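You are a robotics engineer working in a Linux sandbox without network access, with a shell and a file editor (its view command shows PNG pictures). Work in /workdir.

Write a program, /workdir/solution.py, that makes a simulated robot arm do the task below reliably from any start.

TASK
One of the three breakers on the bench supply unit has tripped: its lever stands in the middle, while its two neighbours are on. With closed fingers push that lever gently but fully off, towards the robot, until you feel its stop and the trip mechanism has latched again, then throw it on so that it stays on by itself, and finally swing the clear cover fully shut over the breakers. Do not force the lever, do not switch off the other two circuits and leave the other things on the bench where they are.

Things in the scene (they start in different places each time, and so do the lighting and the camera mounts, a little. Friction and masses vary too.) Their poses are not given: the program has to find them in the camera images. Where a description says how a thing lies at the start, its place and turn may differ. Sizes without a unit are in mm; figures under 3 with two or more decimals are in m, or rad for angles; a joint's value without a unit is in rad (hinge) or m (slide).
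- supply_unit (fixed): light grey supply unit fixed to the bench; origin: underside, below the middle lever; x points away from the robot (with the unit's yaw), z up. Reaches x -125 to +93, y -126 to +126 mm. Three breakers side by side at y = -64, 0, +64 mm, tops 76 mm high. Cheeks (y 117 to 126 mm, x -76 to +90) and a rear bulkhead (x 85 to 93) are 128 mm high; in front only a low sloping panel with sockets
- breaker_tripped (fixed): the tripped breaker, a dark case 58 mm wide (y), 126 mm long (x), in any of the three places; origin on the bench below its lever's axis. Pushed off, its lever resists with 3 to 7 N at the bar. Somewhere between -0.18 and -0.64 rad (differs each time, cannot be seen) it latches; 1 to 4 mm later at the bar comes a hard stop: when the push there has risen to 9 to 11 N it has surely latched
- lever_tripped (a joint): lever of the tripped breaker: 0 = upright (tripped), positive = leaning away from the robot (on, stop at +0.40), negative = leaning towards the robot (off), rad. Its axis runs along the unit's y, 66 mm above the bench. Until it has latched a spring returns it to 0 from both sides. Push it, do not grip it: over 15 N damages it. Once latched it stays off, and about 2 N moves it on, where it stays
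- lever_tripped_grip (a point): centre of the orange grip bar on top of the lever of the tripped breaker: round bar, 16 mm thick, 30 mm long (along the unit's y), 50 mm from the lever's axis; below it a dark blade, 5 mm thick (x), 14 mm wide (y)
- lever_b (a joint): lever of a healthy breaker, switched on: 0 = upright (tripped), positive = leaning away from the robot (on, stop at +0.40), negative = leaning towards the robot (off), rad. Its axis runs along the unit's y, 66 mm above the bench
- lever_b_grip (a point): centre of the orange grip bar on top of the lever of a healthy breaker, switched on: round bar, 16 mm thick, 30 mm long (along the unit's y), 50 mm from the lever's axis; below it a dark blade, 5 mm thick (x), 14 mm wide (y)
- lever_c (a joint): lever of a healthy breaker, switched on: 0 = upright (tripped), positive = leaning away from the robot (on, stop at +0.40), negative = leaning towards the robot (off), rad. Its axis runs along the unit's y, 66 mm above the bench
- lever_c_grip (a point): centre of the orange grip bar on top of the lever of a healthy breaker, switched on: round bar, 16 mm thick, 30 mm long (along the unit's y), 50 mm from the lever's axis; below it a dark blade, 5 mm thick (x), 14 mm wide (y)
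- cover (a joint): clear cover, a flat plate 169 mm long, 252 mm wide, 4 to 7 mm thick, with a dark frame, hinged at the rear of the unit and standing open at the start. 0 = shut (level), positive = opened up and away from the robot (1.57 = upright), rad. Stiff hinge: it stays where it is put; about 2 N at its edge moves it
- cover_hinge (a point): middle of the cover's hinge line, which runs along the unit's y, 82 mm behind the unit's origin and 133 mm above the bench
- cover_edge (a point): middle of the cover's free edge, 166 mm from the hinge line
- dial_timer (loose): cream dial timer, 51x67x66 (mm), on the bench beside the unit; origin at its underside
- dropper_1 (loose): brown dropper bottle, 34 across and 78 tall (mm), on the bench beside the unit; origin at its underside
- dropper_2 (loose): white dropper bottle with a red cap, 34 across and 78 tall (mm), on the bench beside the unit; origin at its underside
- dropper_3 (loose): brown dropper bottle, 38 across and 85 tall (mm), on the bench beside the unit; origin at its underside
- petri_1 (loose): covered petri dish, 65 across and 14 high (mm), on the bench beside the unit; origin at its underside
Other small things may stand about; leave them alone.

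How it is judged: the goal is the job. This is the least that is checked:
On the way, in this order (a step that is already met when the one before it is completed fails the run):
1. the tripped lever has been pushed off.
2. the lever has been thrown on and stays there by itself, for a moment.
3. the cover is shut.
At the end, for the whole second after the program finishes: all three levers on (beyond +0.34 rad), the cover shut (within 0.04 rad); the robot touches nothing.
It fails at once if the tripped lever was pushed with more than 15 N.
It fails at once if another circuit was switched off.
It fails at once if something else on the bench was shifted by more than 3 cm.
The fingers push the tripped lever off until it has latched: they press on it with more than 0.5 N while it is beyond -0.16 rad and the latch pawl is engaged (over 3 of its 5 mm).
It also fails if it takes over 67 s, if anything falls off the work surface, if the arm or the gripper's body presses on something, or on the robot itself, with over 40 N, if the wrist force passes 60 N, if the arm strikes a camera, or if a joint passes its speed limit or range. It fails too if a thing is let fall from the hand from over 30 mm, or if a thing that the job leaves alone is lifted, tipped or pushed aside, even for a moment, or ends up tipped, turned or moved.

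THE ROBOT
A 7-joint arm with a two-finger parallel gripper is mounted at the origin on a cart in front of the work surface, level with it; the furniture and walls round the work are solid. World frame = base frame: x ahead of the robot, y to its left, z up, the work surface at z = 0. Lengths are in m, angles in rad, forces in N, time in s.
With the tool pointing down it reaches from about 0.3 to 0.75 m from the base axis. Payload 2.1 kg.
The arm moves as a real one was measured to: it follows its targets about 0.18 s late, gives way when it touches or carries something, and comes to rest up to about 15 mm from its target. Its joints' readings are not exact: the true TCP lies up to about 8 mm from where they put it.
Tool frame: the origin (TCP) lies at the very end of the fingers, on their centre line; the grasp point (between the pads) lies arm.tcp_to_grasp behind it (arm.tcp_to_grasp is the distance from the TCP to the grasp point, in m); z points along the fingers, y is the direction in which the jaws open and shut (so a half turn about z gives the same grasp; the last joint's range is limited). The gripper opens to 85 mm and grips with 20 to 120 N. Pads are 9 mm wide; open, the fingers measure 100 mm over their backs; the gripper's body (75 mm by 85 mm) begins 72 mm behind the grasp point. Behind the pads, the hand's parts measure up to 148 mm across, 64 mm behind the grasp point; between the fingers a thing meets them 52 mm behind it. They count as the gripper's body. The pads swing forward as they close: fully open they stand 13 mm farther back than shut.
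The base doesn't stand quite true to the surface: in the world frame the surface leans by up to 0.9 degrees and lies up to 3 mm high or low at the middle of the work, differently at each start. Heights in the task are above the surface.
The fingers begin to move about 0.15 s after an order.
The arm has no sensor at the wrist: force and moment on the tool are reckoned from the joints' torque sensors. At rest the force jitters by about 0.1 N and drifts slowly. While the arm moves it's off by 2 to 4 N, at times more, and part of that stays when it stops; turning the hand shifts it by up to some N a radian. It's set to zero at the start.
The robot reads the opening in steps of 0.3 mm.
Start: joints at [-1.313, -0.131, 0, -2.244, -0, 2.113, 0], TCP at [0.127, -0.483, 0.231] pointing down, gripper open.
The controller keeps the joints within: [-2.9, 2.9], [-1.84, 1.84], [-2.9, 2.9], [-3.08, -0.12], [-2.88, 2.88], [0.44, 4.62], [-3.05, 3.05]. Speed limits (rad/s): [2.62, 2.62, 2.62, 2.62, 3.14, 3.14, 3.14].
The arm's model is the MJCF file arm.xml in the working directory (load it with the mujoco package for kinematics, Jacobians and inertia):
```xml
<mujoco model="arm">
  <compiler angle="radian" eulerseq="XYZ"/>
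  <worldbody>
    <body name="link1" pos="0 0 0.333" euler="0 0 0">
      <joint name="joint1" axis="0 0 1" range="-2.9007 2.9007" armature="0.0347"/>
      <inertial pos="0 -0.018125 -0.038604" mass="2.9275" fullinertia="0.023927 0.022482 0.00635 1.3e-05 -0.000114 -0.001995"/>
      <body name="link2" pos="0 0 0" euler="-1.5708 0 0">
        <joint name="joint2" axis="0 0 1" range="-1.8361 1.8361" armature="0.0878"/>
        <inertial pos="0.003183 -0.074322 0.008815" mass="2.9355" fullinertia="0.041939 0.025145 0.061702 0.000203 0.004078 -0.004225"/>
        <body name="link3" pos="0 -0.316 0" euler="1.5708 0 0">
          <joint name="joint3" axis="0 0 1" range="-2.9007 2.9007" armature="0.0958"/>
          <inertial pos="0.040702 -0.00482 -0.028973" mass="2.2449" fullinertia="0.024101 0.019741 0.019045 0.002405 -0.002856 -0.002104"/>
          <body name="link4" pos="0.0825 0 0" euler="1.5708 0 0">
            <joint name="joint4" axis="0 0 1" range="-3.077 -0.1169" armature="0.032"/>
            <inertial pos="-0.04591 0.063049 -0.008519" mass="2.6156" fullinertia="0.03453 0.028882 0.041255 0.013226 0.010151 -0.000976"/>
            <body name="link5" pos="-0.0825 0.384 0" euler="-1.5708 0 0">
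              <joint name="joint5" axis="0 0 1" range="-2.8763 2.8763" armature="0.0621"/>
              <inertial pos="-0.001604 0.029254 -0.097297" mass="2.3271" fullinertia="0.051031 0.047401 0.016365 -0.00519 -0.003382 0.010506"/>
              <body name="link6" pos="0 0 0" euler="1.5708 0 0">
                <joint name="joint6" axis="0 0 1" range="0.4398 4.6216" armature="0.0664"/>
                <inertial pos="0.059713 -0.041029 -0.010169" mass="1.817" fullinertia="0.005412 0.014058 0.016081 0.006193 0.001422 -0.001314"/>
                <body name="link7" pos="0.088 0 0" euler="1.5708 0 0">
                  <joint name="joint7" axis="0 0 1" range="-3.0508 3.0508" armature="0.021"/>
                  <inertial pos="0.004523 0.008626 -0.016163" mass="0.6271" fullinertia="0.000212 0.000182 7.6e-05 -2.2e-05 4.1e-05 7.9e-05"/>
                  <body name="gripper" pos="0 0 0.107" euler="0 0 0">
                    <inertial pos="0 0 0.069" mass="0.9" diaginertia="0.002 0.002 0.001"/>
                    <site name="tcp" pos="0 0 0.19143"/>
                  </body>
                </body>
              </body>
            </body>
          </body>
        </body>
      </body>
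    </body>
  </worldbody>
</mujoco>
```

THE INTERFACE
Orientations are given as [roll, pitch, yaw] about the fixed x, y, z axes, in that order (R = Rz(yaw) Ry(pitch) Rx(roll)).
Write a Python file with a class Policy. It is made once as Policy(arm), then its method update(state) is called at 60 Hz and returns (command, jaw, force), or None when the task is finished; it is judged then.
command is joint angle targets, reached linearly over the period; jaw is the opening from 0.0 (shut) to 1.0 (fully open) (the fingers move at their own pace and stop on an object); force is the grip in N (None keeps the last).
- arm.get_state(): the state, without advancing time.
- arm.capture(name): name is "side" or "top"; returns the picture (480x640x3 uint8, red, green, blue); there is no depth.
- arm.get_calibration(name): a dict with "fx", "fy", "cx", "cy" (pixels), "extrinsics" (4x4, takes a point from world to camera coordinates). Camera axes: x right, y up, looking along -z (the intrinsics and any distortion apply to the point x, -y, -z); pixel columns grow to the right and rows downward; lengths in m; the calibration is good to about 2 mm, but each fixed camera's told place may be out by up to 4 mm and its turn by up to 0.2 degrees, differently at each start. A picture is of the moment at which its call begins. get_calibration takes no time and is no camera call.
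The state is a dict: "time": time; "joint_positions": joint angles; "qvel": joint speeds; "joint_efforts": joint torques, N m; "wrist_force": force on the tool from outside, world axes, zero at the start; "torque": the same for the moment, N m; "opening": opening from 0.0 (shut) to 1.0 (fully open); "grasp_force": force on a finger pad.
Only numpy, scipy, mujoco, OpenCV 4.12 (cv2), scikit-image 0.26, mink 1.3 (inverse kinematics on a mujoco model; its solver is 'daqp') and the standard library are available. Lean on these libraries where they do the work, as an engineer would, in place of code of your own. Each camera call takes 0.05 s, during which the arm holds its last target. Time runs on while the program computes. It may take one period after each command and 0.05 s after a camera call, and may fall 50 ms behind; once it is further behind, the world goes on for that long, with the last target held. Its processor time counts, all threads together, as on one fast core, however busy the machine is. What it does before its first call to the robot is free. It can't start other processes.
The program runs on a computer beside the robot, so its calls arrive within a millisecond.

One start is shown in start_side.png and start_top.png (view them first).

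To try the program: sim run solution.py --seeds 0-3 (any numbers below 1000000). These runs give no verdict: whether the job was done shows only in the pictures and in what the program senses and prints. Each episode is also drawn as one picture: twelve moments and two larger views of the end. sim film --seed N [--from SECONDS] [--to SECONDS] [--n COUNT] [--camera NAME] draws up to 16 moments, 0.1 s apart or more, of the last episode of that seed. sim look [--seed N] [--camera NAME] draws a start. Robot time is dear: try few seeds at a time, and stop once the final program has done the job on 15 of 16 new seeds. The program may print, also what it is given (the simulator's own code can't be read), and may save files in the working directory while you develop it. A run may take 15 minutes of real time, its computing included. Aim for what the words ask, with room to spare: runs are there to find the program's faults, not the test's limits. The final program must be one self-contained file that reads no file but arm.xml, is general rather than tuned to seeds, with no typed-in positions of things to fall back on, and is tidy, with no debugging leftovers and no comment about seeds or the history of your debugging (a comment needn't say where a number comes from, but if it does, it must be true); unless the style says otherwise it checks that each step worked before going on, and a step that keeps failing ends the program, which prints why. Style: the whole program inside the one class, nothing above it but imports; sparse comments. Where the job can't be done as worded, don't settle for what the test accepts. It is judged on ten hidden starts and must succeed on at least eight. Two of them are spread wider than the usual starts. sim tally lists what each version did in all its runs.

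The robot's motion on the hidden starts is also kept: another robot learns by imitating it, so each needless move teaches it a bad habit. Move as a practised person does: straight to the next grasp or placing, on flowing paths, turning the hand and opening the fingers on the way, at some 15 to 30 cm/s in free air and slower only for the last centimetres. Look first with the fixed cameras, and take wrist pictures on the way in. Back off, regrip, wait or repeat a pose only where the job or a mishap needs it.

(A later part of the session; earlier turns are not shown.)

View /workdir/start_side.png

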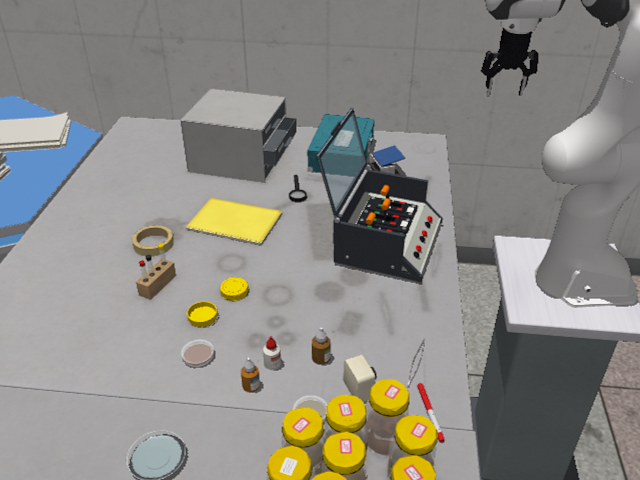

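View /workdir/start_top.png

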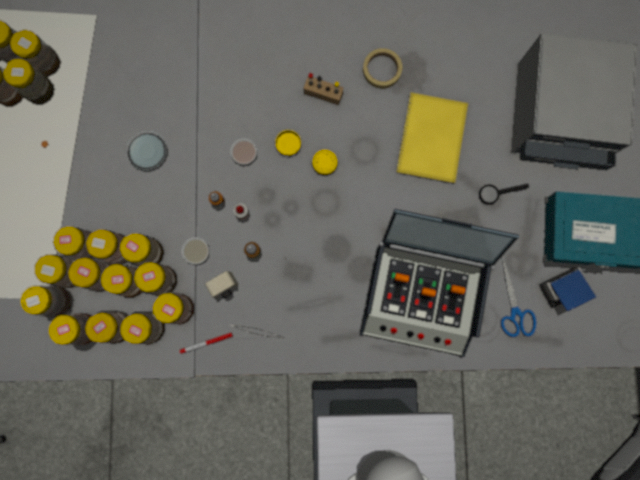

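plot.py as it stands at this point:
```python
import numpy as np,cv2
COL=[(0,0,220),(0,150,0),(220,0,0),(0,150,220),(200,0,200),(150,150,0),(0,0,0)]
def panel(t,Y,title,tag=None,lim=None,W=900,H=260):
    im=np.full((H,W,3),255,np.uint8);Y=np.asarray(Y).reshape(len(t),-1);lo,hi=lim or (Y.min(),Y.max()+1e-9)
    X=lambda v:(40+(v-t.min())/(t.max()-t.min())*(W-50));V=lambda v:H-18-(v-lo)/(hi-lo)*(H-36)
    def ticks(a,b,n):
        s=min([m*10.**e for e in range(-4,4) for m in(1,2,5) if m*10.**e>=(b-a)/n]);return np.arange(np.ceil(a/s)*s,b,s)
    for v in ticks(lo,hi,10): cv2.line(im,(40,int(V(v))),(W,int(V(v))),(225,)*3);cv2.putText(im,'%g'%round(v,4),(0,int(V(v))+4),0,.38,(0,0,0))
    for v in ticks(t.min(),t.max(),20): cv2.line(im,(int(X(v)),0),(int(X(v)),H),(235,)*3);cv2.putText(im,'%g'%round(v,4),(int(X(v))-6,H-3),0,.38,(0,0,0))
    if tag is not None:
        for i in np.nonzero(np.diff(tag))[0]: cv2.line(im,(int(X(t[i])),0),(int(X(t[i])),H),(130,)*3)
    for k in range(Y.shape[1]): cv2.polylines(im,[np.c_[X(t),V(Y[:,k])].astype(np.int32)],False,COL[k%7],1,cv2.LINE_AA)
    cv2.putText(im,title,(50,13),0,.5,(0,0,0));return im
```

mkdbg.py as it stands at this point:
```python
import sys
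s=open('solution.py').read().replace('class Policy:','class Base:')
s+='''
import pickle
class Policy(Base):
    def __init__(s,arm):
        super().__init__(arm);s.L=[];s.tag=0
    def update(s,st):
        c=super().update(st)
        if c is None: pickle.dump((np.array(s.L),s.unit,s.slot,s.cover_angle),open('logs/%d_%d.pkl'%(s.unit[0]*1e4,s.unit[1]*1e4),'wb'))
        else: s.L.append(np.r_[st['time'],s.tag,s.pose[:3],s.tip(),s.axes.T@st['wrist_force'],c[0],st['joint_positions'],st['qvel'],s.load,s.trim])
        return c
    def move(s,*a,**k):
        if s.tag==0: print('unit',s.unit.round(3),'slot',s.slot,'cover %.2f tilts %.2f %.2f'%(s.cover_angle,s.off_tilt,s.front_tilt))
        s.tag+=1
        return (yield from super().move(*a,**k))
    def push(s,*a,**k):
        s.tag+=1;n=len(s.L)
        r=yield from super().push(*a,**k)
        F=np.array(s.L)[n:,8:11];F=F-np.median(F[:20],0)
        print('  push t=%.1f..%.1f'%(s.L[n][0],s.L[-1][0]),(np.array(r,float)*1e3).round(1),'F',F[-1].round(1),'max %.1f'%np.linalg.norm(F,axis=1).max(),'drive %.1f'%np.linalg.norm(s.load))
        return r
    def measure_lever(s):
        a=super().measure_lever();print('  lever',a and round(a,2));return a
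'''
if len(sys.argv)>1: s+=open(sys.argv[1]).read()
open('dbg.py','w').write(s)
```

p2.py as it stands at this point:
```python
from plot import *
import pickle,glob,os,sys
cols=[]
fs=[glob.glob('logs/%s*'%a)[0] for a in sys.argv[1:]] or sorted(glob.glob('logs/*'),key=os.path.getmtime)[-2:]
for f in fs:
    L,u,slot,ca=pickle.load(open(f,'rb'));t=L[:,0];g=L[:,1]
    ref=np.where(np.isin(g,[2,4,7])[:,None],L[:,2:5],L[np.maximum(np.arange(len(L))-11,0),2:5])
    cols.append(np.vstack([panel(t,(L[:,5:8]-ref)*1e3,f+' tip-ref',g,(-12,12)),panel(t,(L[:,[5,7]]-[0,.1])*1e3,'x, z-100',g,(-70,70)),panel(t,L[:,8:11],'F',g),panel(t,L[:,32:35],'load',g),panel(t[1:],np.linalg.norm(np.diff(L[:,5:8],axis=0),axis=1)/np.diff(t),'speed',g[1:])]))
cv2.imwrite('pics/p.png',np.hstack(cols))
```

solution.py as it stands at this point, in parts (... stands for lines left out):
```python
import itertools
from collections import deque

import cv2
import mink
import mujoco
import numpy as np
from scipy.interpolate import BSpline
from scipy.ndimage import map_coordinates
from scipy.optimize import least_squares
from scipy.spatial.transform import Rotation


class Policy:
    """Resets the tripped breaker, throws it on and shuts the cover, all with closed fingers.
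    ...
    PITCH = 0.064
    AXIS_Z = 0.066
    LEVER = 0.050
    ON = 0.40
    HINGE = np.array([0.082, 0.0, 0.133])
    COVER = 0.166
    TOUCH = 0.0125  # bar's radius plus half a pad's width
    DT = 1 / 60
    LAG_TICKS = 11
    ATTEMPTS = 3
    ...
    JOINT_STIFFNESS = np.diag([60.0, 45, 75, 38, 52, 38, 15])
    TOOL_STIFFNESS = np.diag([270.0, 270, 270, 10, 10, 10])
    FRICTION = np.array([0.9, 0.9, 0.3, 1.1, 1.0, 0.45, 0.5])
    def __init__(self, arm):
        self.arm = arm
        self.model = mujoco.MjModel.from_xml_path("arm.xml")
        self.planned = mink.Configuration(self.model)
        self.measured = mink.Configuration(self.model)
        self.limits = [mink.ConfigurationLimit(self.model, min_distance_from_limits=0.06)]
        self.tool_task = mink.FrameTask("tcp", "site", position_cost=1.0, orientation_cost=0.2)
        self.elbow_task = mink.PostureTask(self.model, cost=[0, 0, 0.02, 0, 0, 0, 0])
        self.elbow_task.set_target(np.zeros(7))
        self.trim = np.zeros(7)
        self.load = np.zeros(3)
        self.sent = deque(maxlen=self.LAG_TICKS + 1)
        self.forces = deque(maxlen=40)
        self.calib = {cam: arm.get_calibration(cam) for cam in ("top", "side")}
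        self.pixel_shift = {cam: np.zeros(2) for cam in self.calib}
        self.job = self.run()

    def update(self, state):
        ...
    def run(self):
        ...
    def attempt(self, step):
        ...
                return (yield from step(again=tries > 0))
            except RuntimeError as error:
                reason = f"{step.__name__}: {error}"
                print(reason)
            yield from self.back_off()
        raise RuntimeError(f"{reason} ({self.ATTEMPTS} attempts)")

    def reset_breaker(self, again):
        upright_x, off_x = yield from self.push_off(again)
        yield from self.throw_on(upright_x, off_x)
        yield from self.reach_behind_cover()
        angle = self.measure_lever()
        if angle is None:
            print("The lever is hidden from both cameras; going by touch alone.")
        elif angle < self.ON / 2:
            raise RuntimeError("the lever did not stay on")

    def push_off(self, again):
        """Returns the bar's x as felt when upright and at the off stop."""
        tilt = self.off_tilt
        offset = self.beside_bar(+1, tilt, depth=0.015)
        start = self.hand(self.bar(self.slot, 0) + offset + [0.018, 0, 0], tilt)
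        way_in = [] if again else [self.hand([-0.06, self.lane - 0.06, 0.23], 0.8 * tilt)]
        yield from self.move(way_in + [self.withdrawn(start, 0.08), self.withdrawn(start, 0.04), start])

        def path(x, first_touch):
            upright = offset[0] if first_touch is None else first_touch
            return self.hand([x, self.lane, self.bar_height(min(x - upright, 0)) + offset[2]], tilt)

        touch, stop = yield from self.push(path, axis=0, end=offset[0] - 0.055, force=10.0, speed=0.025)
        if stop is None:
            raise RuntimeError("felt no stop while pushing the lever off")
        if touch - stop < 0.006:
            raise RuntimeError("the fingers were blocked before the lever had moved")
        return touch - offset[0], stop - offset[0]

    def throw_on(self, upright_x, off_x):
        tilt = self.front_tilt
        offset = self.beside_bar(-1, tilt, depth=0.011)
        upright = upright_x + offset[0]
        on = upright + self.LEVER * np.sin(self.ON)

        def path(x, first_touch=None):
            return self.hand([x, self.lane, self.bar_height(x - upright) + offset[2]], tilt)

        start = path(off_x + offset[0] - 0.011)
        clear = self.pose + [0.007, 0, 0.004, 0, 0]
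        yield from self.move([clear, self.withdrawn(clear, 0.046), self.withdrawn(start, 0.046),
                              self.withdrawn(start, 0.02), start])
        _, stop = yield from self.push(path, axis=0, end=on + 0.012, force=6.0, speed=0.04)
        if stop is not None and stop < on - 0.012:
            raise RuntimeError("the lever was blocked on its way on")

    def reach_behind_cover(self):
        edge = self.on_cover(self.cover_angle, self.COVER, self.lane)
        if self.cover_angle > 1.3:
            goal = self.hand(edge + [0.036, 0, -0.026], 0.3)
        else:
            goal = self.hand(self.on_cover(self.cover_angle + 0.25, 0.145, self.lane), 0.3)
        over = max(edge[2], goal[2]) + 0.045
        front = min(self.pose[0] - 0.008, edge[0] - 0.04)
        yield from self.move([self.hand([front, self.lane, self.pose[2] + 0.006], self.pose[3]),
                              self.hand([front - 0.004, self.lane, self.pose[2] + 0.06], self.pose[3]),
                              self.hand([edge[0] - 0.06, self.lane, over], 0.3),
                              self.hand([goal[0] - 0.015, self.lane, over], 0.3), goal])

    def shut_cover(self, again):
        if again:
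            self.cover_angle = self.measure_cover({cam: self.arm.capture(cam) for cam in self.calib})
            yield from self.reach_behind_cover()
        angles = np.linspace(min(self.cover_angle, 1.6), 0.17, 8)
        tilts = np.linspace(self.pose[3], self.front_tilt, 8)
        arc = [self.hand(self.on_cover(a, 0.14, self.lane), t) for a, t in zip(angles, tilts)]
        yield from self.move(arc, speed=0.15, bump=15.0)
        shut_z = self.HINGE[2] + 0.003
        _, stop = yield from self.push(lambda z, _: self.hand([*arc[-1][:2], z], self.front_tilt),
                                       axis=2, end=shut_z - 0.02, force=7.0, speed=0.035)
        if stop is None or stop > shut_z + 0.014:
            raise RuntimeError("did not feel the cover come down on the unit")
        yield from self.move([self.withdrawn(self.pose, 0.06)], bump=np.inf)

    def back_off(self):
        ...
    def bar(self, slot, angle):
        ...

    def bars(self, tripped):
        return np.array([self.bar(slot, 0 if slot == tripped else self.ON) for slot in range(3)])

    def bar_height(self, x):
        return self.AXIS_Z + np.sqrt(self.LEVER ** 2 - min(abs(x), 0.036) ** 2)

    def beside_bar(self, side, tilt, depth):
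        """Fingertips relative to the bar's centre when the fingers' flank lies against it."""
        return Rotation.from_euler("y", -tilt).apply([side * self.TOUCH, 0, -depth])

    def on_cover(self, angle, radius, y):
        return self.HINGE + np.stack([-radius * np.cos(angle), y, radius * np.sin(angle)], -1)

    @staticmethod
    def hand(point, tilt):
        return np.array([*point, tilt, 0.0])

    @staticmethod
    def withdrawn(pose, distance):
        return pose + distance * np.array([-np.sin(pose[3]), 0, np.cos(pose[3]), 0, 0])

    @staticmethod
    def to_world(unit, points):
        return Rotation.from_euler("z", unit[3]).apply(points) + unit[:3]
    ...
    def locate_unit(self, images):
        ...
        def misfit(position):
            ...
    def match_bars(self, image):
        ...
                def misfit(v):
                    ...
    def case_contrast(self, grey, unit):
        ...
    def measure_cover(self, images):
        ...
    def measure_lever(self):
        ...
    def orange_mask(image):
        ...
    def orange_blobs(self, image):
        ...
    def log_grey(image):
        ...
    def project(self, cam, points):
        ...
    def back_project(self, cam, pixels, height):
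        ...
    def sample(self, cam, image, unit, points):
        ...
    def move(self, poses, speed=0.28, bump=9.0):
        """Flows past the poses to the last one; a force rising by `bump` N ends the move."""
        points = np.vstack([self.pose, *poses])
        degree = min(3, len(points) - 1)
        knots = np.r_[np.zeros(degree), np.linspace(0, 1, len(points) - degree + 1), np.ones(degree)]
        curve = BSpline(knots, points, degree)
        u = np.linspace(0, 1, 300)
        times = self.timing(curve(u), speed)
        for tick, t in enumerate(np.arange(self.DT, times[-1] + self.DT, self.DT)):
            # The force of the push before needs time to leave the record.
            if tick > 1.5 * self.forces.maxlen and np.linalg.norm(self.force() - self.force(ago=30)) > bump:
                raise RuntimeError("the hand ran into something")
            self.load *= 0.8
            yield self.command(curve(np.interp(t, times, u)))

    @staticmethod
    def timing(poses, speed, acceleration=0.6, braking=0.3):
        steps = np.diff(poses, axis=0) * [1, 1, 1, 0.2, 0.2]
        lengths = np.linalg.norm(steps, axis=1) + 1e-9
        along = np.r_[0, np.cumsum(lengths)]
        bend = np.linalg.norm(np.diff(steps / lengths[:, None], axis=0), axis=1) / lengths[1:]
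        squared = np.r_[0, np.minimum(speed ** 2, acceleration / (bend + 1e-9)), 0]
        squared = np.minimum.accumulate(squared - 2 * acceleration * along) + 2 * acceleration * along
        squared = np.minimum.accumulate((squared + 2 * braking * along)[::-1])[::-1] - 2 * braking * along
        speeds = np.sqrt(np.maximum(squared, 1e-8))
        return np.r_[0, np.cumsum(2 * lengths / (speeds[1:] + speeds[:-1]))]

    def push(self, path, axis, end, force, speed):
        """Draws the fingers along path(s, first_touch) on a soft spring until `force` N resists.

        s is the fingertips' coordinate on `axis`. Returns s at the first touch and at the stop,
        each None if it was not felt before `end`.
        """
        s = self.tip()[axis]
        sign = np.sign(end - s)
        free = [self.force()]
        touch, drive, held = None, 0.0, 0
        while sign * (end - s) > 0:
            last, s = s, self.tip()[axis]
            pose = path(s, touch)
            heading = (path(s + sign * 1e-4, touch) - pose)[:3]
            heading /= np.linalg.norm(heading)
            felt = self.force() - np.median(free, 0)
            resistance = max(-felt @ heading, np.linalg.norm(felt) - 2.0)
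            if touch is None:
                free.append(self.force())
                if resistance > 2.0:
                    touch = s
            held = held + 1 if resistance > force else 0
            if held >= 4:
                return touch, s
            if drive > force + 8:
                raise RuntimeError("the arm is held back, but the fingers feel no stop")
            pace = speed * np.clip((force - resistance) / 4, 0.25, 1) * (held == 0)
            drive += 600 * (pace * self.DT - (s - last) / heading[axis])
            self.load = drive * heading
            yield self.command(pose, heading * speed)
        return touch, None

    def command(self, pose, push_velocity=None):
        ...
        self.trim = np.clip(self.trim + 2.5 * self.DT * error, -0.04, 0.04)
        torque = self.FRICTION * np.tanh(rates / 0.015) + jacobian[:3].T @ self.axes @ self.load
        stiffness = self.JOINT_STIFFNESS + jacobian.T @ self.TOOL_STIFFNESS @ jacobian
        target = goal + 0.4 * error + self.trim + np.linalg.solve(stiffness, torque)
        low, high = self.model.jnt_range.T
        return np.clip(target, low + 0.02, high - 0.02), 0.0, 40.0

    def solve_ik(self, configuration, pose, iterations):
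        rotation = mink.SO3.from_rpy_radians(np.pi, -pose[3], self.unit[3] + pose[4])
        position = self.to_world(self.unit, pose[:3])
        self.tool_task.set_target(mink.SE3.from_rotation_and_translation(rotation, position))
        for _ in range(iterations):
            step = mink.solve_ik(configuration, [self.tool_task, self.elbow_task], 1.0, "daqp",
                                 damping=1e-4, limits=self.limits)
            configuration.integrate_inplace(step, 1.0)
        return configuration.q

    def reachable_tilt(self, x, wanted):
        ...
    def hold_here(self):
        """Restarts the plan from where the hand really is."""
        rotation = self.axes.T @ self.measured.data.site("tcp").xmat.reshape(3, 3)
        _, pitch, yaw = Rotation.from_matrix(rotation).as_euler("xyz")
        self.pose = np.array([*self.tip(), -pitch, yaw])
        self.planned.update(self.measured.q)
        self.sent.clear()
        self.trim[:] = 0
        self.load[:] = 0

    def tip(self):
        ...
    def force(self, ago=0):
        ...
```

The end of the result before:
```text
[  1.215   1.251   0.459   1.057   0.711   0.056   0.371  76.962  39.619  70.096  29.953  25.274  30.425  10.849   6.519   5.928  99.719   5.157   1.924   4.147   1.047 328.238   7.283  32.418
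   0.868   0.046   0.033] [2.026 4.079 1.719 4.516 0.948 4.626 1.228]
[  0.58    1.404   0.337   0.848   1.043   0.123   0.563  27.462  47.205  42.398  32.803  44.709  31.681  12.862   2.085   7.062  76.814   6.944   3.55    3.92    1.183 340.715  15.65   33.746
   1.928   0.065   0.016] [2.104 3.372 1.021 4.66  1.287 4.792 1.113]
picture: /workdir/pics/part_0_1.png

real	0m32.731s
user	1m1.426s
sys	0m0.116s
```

```bash
cd /workdir; cat > reg.py <<'E'
from plot import *
import mujoco,pickle,glob
from scipy.signal import savgol_filter as sg
np.set_printoptions(precision=2,suppress=True,linewidth=200)
m=mujoco.MjModel.from_xml_path('arm.xml');d=mujoco.MjData(m)
KQ=np.diag([40,30,50,25,35,25,10.]);KX=np.diag([400,400,400,15,15,15.]);DX=np.diag([37,37,37,2,2,2.]);DQ=np.diag([4,6,5,5,3,2,1.])
Ls=[pickle.load(open(f,'rb'))[0] for f in glob.glob('fitlogs/*')]
for fl in(0,1):
 for dl in(1,2,3,4,5,6):
  R=[]
  for L in Ls:
    q=L[:,18:25];v=sg(q,7,3,1,1/60,axis=0);a=sg(q,9,3,2,1/60,axis=0);g=L[:,1]
    for i in range(20,len(L)-8):
        if not(g[i] in(1,3,5) and g[i-18]==g[i] and g[i+7]==g[i]): continue
        d.qpos[:]=q[i];d.qvel[:]=v[i];m.opt.gravity[:]=0;mujoco.mj_forward(m,d);J=np.zeros((6,7))
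        if fl: mujoco.mj_jacBody(m,d,J[:3],J[3:],m.body('gripper').id)
        else: mujoco.mj_jacSite(m,d,J[:3],J[3:],0)
        Ma=np.zeros(7);mujoco.mj_mulM(m,d,Ma,a[i].copy())
        R.append([(KQ+J.T@KX@J)@(L[i-dl,11:18]-q[i])-(DQ+J.T@DX@J)@v[i]-Ma-d.qfrc_bias,v[i],Ma])
  R=np.array(R);o=[]
  for j in(0,1,3,4,5,6):
    k=np.abs(R[:,1,j])>.02;A=np.c_[np.sign(R[k,1,j]),R[k,1,j],R[k,2,j],np.ones(k.sum())];c=np.linalg.lstsq(A,R[k,0,j],rcond=None)[0];o.append(np.r_[c,(A@c-R[k,0,j]).std()])
  print(fl,dl,*np.array(o).T)
  if (fl,dl)==(1,3): cv2.imwrite('pics/p.png',np.vstack([panel(np.arange(len(R))/60,R[:,:,j],str(j),W=1600,H=220) for j in(0,1,3,4,5,6)]))
E
python reg.py
```

View /workdir/pics/p.png

```text
0 1 [ 1.11  1.    0.43  1.12 -0.91  0.63] [7.14 1.42 8.46 1.91 5.73 0.48] [1.22 0.44 1.78 3.59 3.35 6.49] [ 0.04 -1.57  2.32  0.24  1.25 -0.22] [1.06 1.87 1.36 0.56 1.17 0.26]
0 2 [ 1.06  0.93  0.56  1.09 -0.68  0.6 ] [5.49 0.84 6.78 1.42 4.91 0.37] [0.92 0.33 1.35 2.7  2.6  5.01] [-0.06 -1.49  2.15  0.18  1.09 -0.16] [0.86 1.51 1.   0.45 0.99 0.19]
0 3 [ 1.    0.86  0.71  1.07 -0.45  0.56] [3.84 0.23 5.01 0.91 4.05 0.26] [0.63 0.22 0.94 1.87 1.88 3.59] [-0.15 -1.41  1.99  0.12  0.92 -0.11] [0.67 1.14 0.67 0.35 0.81 0.12]
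0 4 [ 0.94  0.8   0.9   1.04 -0.21  0.53] [ 2.19 -0.43  3.13  0.38  3.16  0.14] [0.36 0.12 0.52 1.09 1.18 2.25] [-0.24 -1.32  1.82  0.06  0.76 -0.05] [0.51 0.79 0.45 0.25 0.64 0.06]
0 5 [0.87 0.74 1.1  1.03 0.04 0.5 ] [ 0.53 -1.12  1.18 -0.17  2.25  0.01] [0.11 0.02 0.12 0.39 0.53 1.06] [-0.32 -1.23  1.66 -0.    0.59  0.01] [0.37 0.5  0.46 0.16 0.5  0.02]
0 6 [0.79 0.7  1.3  1.01 0.29 0.47] [-1.13 -1.85 -0.78 -0.74  1.32 -0.12] [-0.12 -0.08 -0.26 -0.19 -0.04  0.11] [-0.4  -1.14  1.5  -0.07  0.43  0.06] [0.28 0.43 0.7  0.09 0.42 0.08]
1 1 [0.92 1.37 0.31 0.76 0.28 0.63] [6.88 2.96 6.13 2.34 1.92 0.48] [1.35 0.53 1.36 3.4  1.71 6.49] [-0.04 -1.03  1.44 -0.19  0.27 -0.22] [0.68 1.24 1.29 0.2  0.36 0.26]
1 2 [0.87 1.27 0.43 0.77 0.35 0.6 ] [5.35 2.26 4.84 1.8  1.5  0.37] [1.02 0.4  1.01 2.49 1.27 5.01] [-0.12 -0.99  1.35 -0.15  0.21 -0.16] [0.5  0.97 0.97 0.15 0.26 0.19]
1 3 [0.82 1.18 0.57 0.77 0.42 0.56] [3.82 1.52 3.48 1.24 1.06 0.26] [0.7  0.28 0.66 1.63 0.83 3.59] [-0.2  -0.95  1.26 -0.11  0.15 -0.11] [0.32 0.71 0.66 0.11 0.17 0.12]
1 4 [0.77 1.1  0.73 0.78 0.5  0.53] [2.27 0.72 2.03 0.67 0.59 0.14] [0.39 0.16 0.31 0.83 0.39 2.25] [-0.27 -0.9   1.17 -0.07  0.09 -0.05] [0.16 0.47 0.35 0.07 0.08 0.06]
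1 5 [0.71 1.03 0.9  0.8  0.58 0.5 ] [ 0.73 -0.12  0.54  0.07  0.11  0.01] [ 0.11  0.05 -0.03  0.11 -0.04  1.06] [-0.34 -0.85  1.09 -0.04  0.02  0.01] [0.07 0.32 0.12 0.05 0.04 0.02]
1 6 [0.65 0.97 1.06 0.81 0.67 0.47] [-0.83 -1.   -0.96 -0.54 -0.4  -0.12] [-0.16 -0.05 -0.34 -0.49 -0.44  0.11] [-0.41 -0.79  1.01 -0.   -0.04  0.06] [0.18 0.4  0.31 0.06 0.11 0.08]
```

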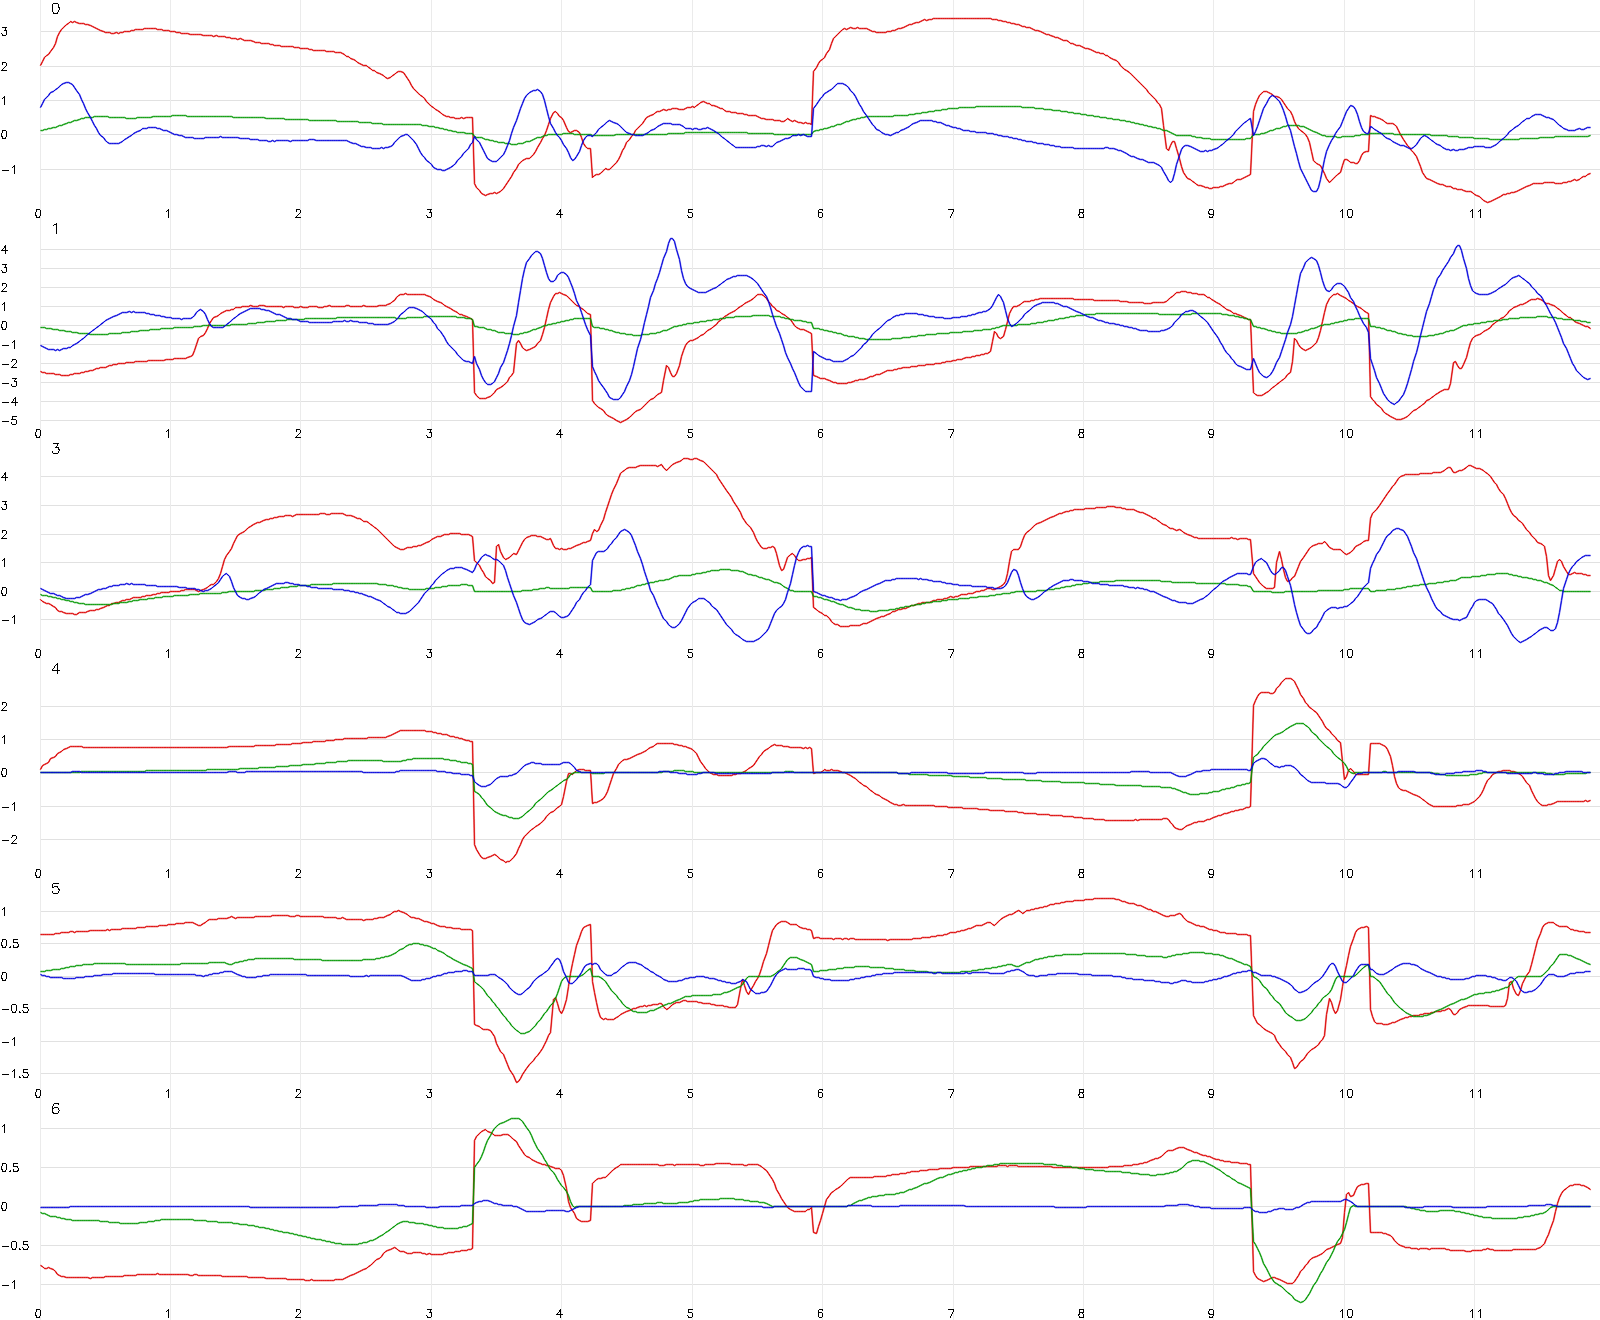

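```bash
cd /workdir; cat > fing.py <<'E'
import numpy as np,mujoco,cv2
class Policy:
    def __init__(s,arm): s.arm=arm;s.j=s.run();s.m=mujoco.MjModel.from_xml_path('arm.xml');s.d=mujoco.MjData(s.m)
    def update(s,st): s.st=st;return next(s.j,None)
    def run(s):
        q=s.st['joint_positions'];out=[]
        for g,n in(([.2,-.35,0,-.95,0,2.45,0],200),([.2,-.35,0,-.95,0,2.45,1.6],90)):
            g=np.array(g)
            for u in np.r_[np.linspace(0,1,n),np.ones(30)]: yield q+(g-q)*u*u*(3-2*u),0.,40
            q=g;s.d.qpos[:]=s.st['joint_positions'];mujoco.mj_forward(s.m,s.d);p=s.d.site_xpos[0];R=s.d.site_xmat[0].reshape(3,3)
            im=np.mean([s.arm.capture('top') for _ in range(3)],0).astype(np.float32);c=s.arm.get_calibration('top')
            a,b=np.meshgrid(np.arange(-400,400)/8e3,np.arange(160,-800,-1)/8e3)
            P=(p+a[...,None]*R[:,0 if out else 1]+b[...,None]*R[:,2])@c['extrinsics'][:3,:3].T+c['extrinsics'][:3,3]
            o=cv2.remap(im,(c['cx']-c['fx']*P[...,0]/P[...,2]).astype('f'),(c['cy']+c['fy']*P[...,1]/P[...,2]).astype('f'),cv2.INTER_CUBIC)
            o=(255*(o.clip(0,200)/200)**.6).astype(np.uint8);o[::80,::4]=(255,255,0);o[::4,::80]=(255,255,0);out.append(o);print(p)
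        cv2.imwrite('pics/z.png',np.hstack(out)[:,:,::-1])
E
sim run fing.py --seeds 1
```

View /workdir/pics/z.png

```text
seed 1: ran (7.66 s, 0.23 s of it while the program computed)
  peaks (forces smoothed over 0.04 s; joint_speed as a share of its limit): {'wrist_N': 13.55, 'joint_speed': 0.52}
  printed:
    [0.39195341 0.07803959 1.10184101]
    [0.39637041 0.07953188 1.09799016]
seed 1 drawn, picture: /workdir/pics/film_25_1.png
1 run
```

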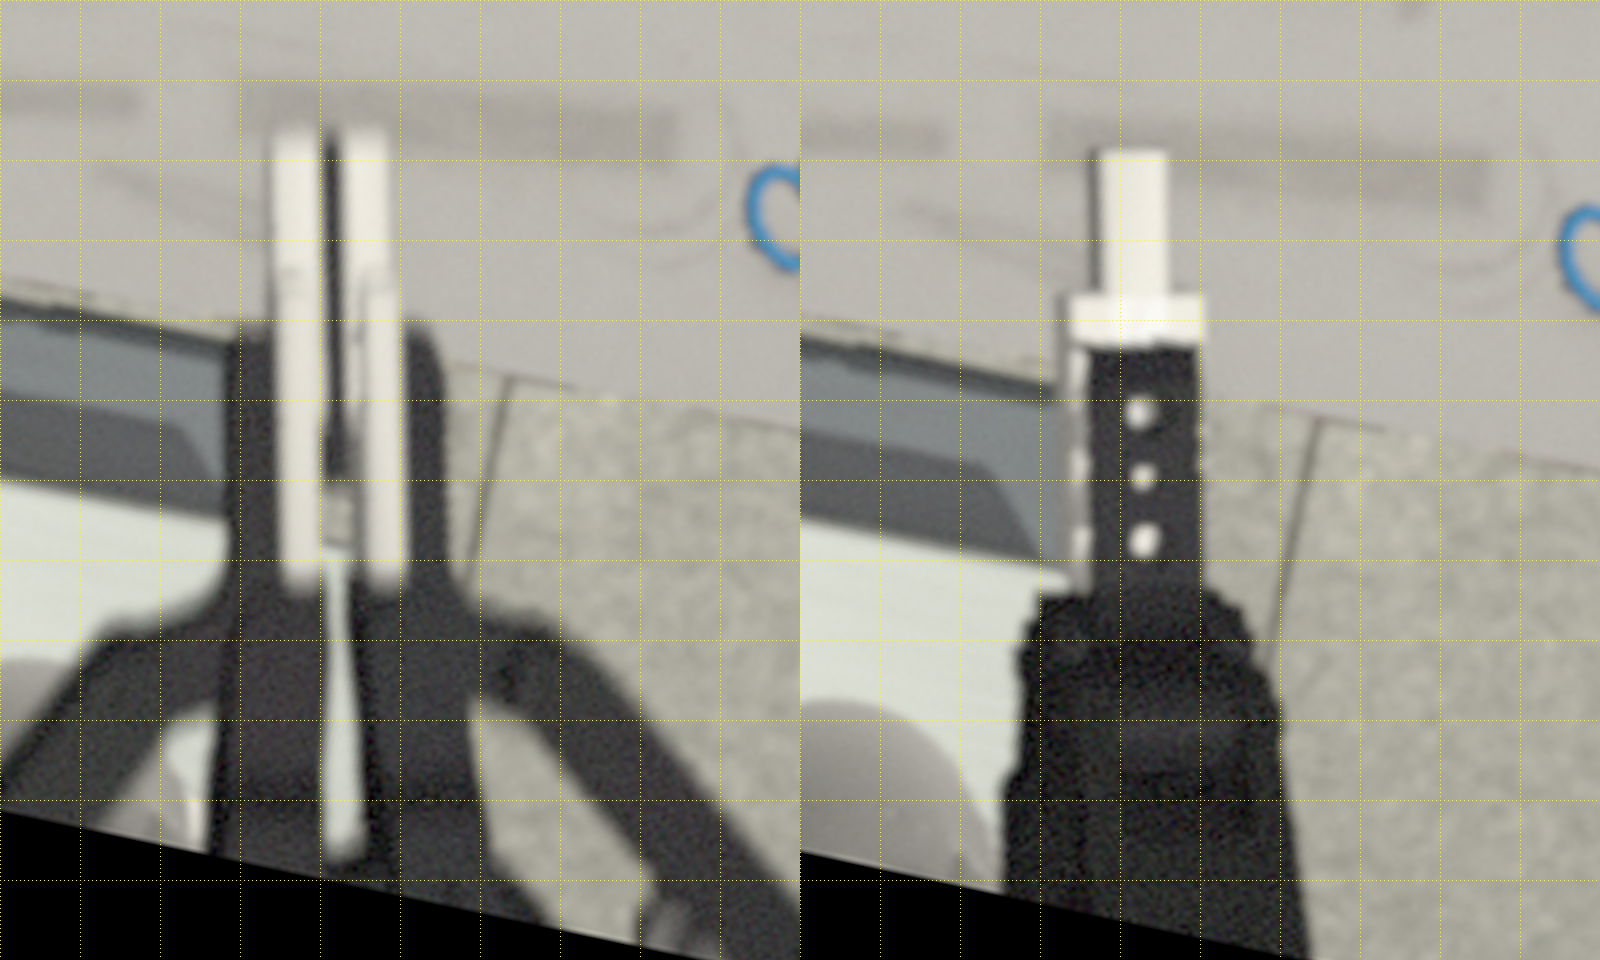

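```bash
cd /workdir; cat > ed.py <<'E'
import re
class Ed:
    def __init__(s): s.t=open('solution.py').read()
    def rep(s,a,b):
        assert s.t.count(a)==1,a
        s.t=s.t.replace(a,b)
    def span(s,a,b,new):
        i=s.t.index(a);j=s.t.index(b,i);s.t=s.t[:i]+new+s.t[j:]
    def save(s): open('solution.py','w').write(s.t)
E
python - <<'E'
from ed import Ed
e=Ed()
e.span('    TOUCH =','    def __init__','''    BAR_RADIUS = 0.008
    # Half widths of the fingers: the pad, and the flank that starts 18 mm above the tip.
    PAD = 0.0045
    FLANK = 0.0085

    DT = 1 / 60
    ATTEMPTS = 3
    # How the arm follows its targets, matched to its logged motion.
    DELAY_TICKS = 5
    JOINT_STIFFNESS = np.diag([40.0, 30, 50, 25, 35, 25, 10])
    JOINT_DAMPING = np.diag([4.0, 6, 5, 5, 3, 2, 1])
    FLANGE_STIFFNESS = np.diag([400.0, 400, 400, 15, 15, 15])
    FLANGE_DAMPING = np.diag([37.0, 37, 37, 2, 2, 2])
    FRICTION = np.array([0.7, 0.95, 0.4, 0.85, 0.75, 0.55, 0.45])

''')
e.rep("self.sent = deque(maxlen=self.LAG_TICKS + 1)","self.rates = np.zeros(7)\n        self.sent = deque(maxlen=self.DELAY_TICKS + 1)")
e.span('    def reset_breaker','    def reach_behind_cover','''    def reset_breaker(self, again):
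        angle = self.measure_lever() if again else 0.0
        if angle is None:
            raise RuntimeError("cannot see where the lever stands")
        if angle < self.ON / 2:
            upright_x, off_x = yield from self.push_off(min(angle, 0.0), again)
            yield from self.throw_on(upright_x, off_x)
        yield from self.reach_behind_cover()
        angle = self.measure_lever()
        if angle is None:
            print("The lever is hidden from both cameras; going by touch alone.")
        elif angle < self.ON / 2:
            raise RuntimeError("the lever did not stay on")

    def push_off(self, angle, again):
        """Returns the bar's x, as the arm feels it, when upright and at the off stop."""
        tilt = self.off_tilt
        bar = self.bar(self.slot, angle)
        offset = self.beside_bar(self.BAR_RADIUS + self.FLANK, tilt, depth=0.023)

        def upright(touch):
            return offset[0] if touch is None else touch - bar[0]

        def path(x, touch):
            travel = max(upright(touch) - x, 0)
            roll = travel * self.BAR_RADIUS / self.LEVER
            pose = self.hand([x, self.lane, self.bar_height(travel) + offset[2] + roll], tilt)
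            return pose, 0.025 if touch is None else 0.012

        start, _ = path(bar[0] + offset[0] + 0.018, None)
        way_in = [] if again else [self.hand([-0.06, self.lane - 0.06, 0.23], 0.8 * tilt)]
        yield from self.move(way_in + [self.withdrawn(start, 0.085), self.withdrawn(start, 0.045), start])
        touch, stop = yield from self.push(path, axis=0, end=offset[0] - 0.055, force=10.0, support=0.5)
        if stop is None:
            raise RuntimeError("felt no stop while pushing the lever off")
        if upright(touch) - stop < 0.005:
            raise RuntimeError("the fingers were blocked before the lever had moved")
        return upright(touch) - offset[0], stop - offset[0]

    def throw_on(self, upright_x, off_x):
        tilt = self.front_tilt
        offset = self.beside_bar(-self.BAR_RADIUS - self.PAD, tilt, depth=0.011)
        upright = upright_x + offset[0]
        on = upright + self.LEVER * np.sin(self.ON)

        def path(x, _):
            pose = self.hand([x, self.lane, self.bar_height(x - upright) + offset[2]], tilt)
            return pose, np.interp(on - x, [0.008, 0.018], [0.012, 0.04])

        start, _ = path(off_x + offset[0] - 0.012, None)
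        clear = self.pose + [0.006, 0, 0.003, 0, 0]
        yield from self.move([clear, self.withdrawn(clear, 0.052), self.withdrawn(start, 0.048),
                              self.withdrawn(start, 0.02), start])
        _, stop = yield from self.push(path, axis=0, end=on + 0.012, force=5.0)
        if stop is None or stop < on - 0.012:
            raise RuntimeError("did not feel the lever reach its on stop")

''')
e.rep("0.17, 8)","0.15, 8)")
e.span('        _, stop = yield from self.push(lambda','        if stop is None or stop > shut_z','''
        def path(z, _):
            return self.hand([*arc[-1][:2], z], self.front_tilt), 0.02

        _, stop = yield from self.push(path, axis=2, end=shut_z - 0.02, force=6.0)
''')
e.span('    def beside_bar','    def on_cover','''    @staticmethod
    def beside_bar(across, tilt, depth):
        """Fingertips relative to the bar's centre, with the fingers reaching `depth` past it."""
        return Rotation.from_euler("y", -tilt).apply([across, 0, -depth])

''')
e.span('        times = self.timing','    @staticmethod\n    def timing','''        times = self.timing(curve(u), speed)
        ticks = np.arange(-0.15, times[-1] + 0.05, self.DT)
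        track = gaussian_filter1d(curve(np.interp(ticks, times, u)), 4, axis=0, mode="nearest")
        for tick, pose in enumerate(track):
            # The force of the push before needs time to leave the record.
            if tick > 1.5 * self.forces.maxlen and np.linalg.norm(self.force() - self.force(ago=30)) > bump:
                raise RuntimeError("the hand ran into something")
            self.load *= 0.8
            yield self.command(pose)

''')
e.rep("import map_coordinates","import gaussian_filter1d, map_coordinates")
e.rep("acceleration=0.6, braking=0.3","acceleration=0.5, braking=0.3")
e.span('    def push(self','    def solve_ik','''    def push(self, path, axis, end, force, support=0.0):
        """Draws the fingers along a path on a soft spring until `force` N resists.

        path(s, touch) gives pose and speed, s being the fingertips' coordinate on `axis`.
        Feeding back the share `support` of the resistance keeps the hand from lunging when
        that gives way. Returns s at the first touch and at the stop, or None for one not felt.
        """
        s = self.tip()[axis]
        sign = np.sign(end - s)
        free = [self.force()]
        touch, spring, carried, held = None, 0.0, 0.0, 0
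        while sign * (end - s) > 0:
            last, s = s, self.tip()[axis]
            pose, speed = path(s, touch)
            heading = (path(s + sign * 1e-4, touch)[0] - pose)[:3]
            heading /= np.linalg.norm(heading)
            felt = self.force() - np.median(free, 0)
            resistance = max(-felt @ heading, np.linalg.norm(felt) - 2.0)
            if touch is None:
                free.append(self.force())
                touch = s if resistance > 2.0 else None
            elif resistance < 0.8 and abs(s - touch) < 0.004:
                touch = None
            held = held + 1 if resistance > force else 0
            if held >= 6:
                return touch, s
            if spring > force + 10:
                raise RuntimeError("the arm is held back, but the fingers feel no stop")
            pace = speed * np.clip((force - resistance) / 2.5, 0.4, 1) * (held == 0)
            spring += 600 * (pace * self.DT - (s - last) / heading[axis])
            carried += 0.4 * (support * np.clip(resistance, 0, 7) - carried)
            self.load = (spring + carried) * heading
            yield self.command(pose, heading * speed, learn=touch is None)
        return touch, None

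    def command(self, pose, push_velocity=None, learn=True):
        """Joint targets for a hand pose, corrected for the arm's lag, friction and give."""
        self.pose = pose
        previous = self.planned.q
        goal = self.solve_ik(self.planned, pose, 2)
        self.sent.append(goal)
        tip, flange = np.zeros((2, 6, 7))
        mujoco.mj_jacSite(self.model, self.measured.data, tip[:3], tip[3:], self.model.site("tcp").id)
        mujoco.mj_jacBody(self.model, self.measured.data, flange[:3], flange[3:], self.model.body("gripper").id)
        stiffness = self.JOINT_STIFFNESS + flange.T @ self.FLANGE_STIFFNESS @ flange
        damping = self.JOINT_DAMPING + flange.T @ self.FLANGE_DAMPING @ flange
        torque = tip[:3].T @ self.axes @ self.load
        if push_velocity is None:
            rates = (goal - previous) / self.DT
            torque += self.measured.get_inertia_matrix() @ np.clip((rates - self.rates) / self.DT, -3, 3)
            error = self.sent[0] - self.measured.q
        else:
            wanted = np.linalg.pinv(tip * [1, 1, 0, 1, 1, 1, 1])[:, :3] @ self.axes @ push_velocity
            rates = self.rates + 0.2 * (wanted - self.rates)
            error = goal - self.measured.q
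            goal = goal + rates * self.DELAY_TICKS * self.DT
        self.rates = rates
        if learn:
            self.trim = np.clip(self.trim + 2.0 * self.DT * stiffness @ error, -2, 2)
        torque += self.trim + damping @ rates + self.FRICTION * np.tanh(rates / 0.015)
        low, high = self.model.jnt_range.T
        target = goal + 0.3 * error + np.linalg.solve(stiffness, torque)
        return np.clip(target, low + 0.02, high - 0.02), 0.0, 40.0

''')
e.rep("        self.trim[:] = 0\n","        self.rates[:] = 0\n")
e.save()
E
sed -i 's/len(L))-11/len(L))-5/' p2.py; python mkdbg.py; sim run dbg.py --seeds 0-1; python p2.py
```

View /workdir/pics/p.png

```text
seed 0: ran (20.97 s)
  peaks (forces smoothed over 0.04 s; joint_speed as a share of its limit): {'wrist_N': 10.32, 'joint_speed': 0.4}
  printed:
    unit [ 0.506  0.062 -0.001 -0.31 ] slot 2 cover 1.78 tilts 0.45 0.15
      push t=4.2..8.3 [26.3 -0.3] F [ 8.3 -0.   6.1] max 10.4 drive 10.2
      push t=9.9..13.1 [9.3 9.5] F [-5.7  0.7  1.5] max 5.9 drive 3.2
      lever 0.4
      push t=18.0..18.6 [143.8 143.8] F [-3.1 -4.8  8. ] max 12.8 drive 0.3
    Done: the breaker is on and the cover is shut.
seed 1: ran (21.47 s)
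  peaks (forces smoothed over 0.04 s; joint_speed as a share of its limit): {'wrist_N': 9.34, 'joint_speed': 0.4}
  printed:
    unit [0.586 0.01  0.001 0.347] slot 1 cover 1.86 tilts 0.45 0.15
      push t=4.2..8.5 [29.1 -3.7] F [6.  0.4 9.1] max 10.9 drive 8.6
      push t=10.2..13.2 [10.1 10.4] F [-4.6 -0.2  2.2] max 5.1 drive 2.4
      lever 0.4
      push t=18.2..19.1 [139.6 139.7] F [-3.9  1.2  5.9] max 9.4 drive 0.5
    Done: the breaker is on and the cover is shut.
seed 0 drawn, picture: /workdir/pics/film_27_0.png
seed 1 drawn, picture: /workdir/pics/film_27_1.png
2 run
```

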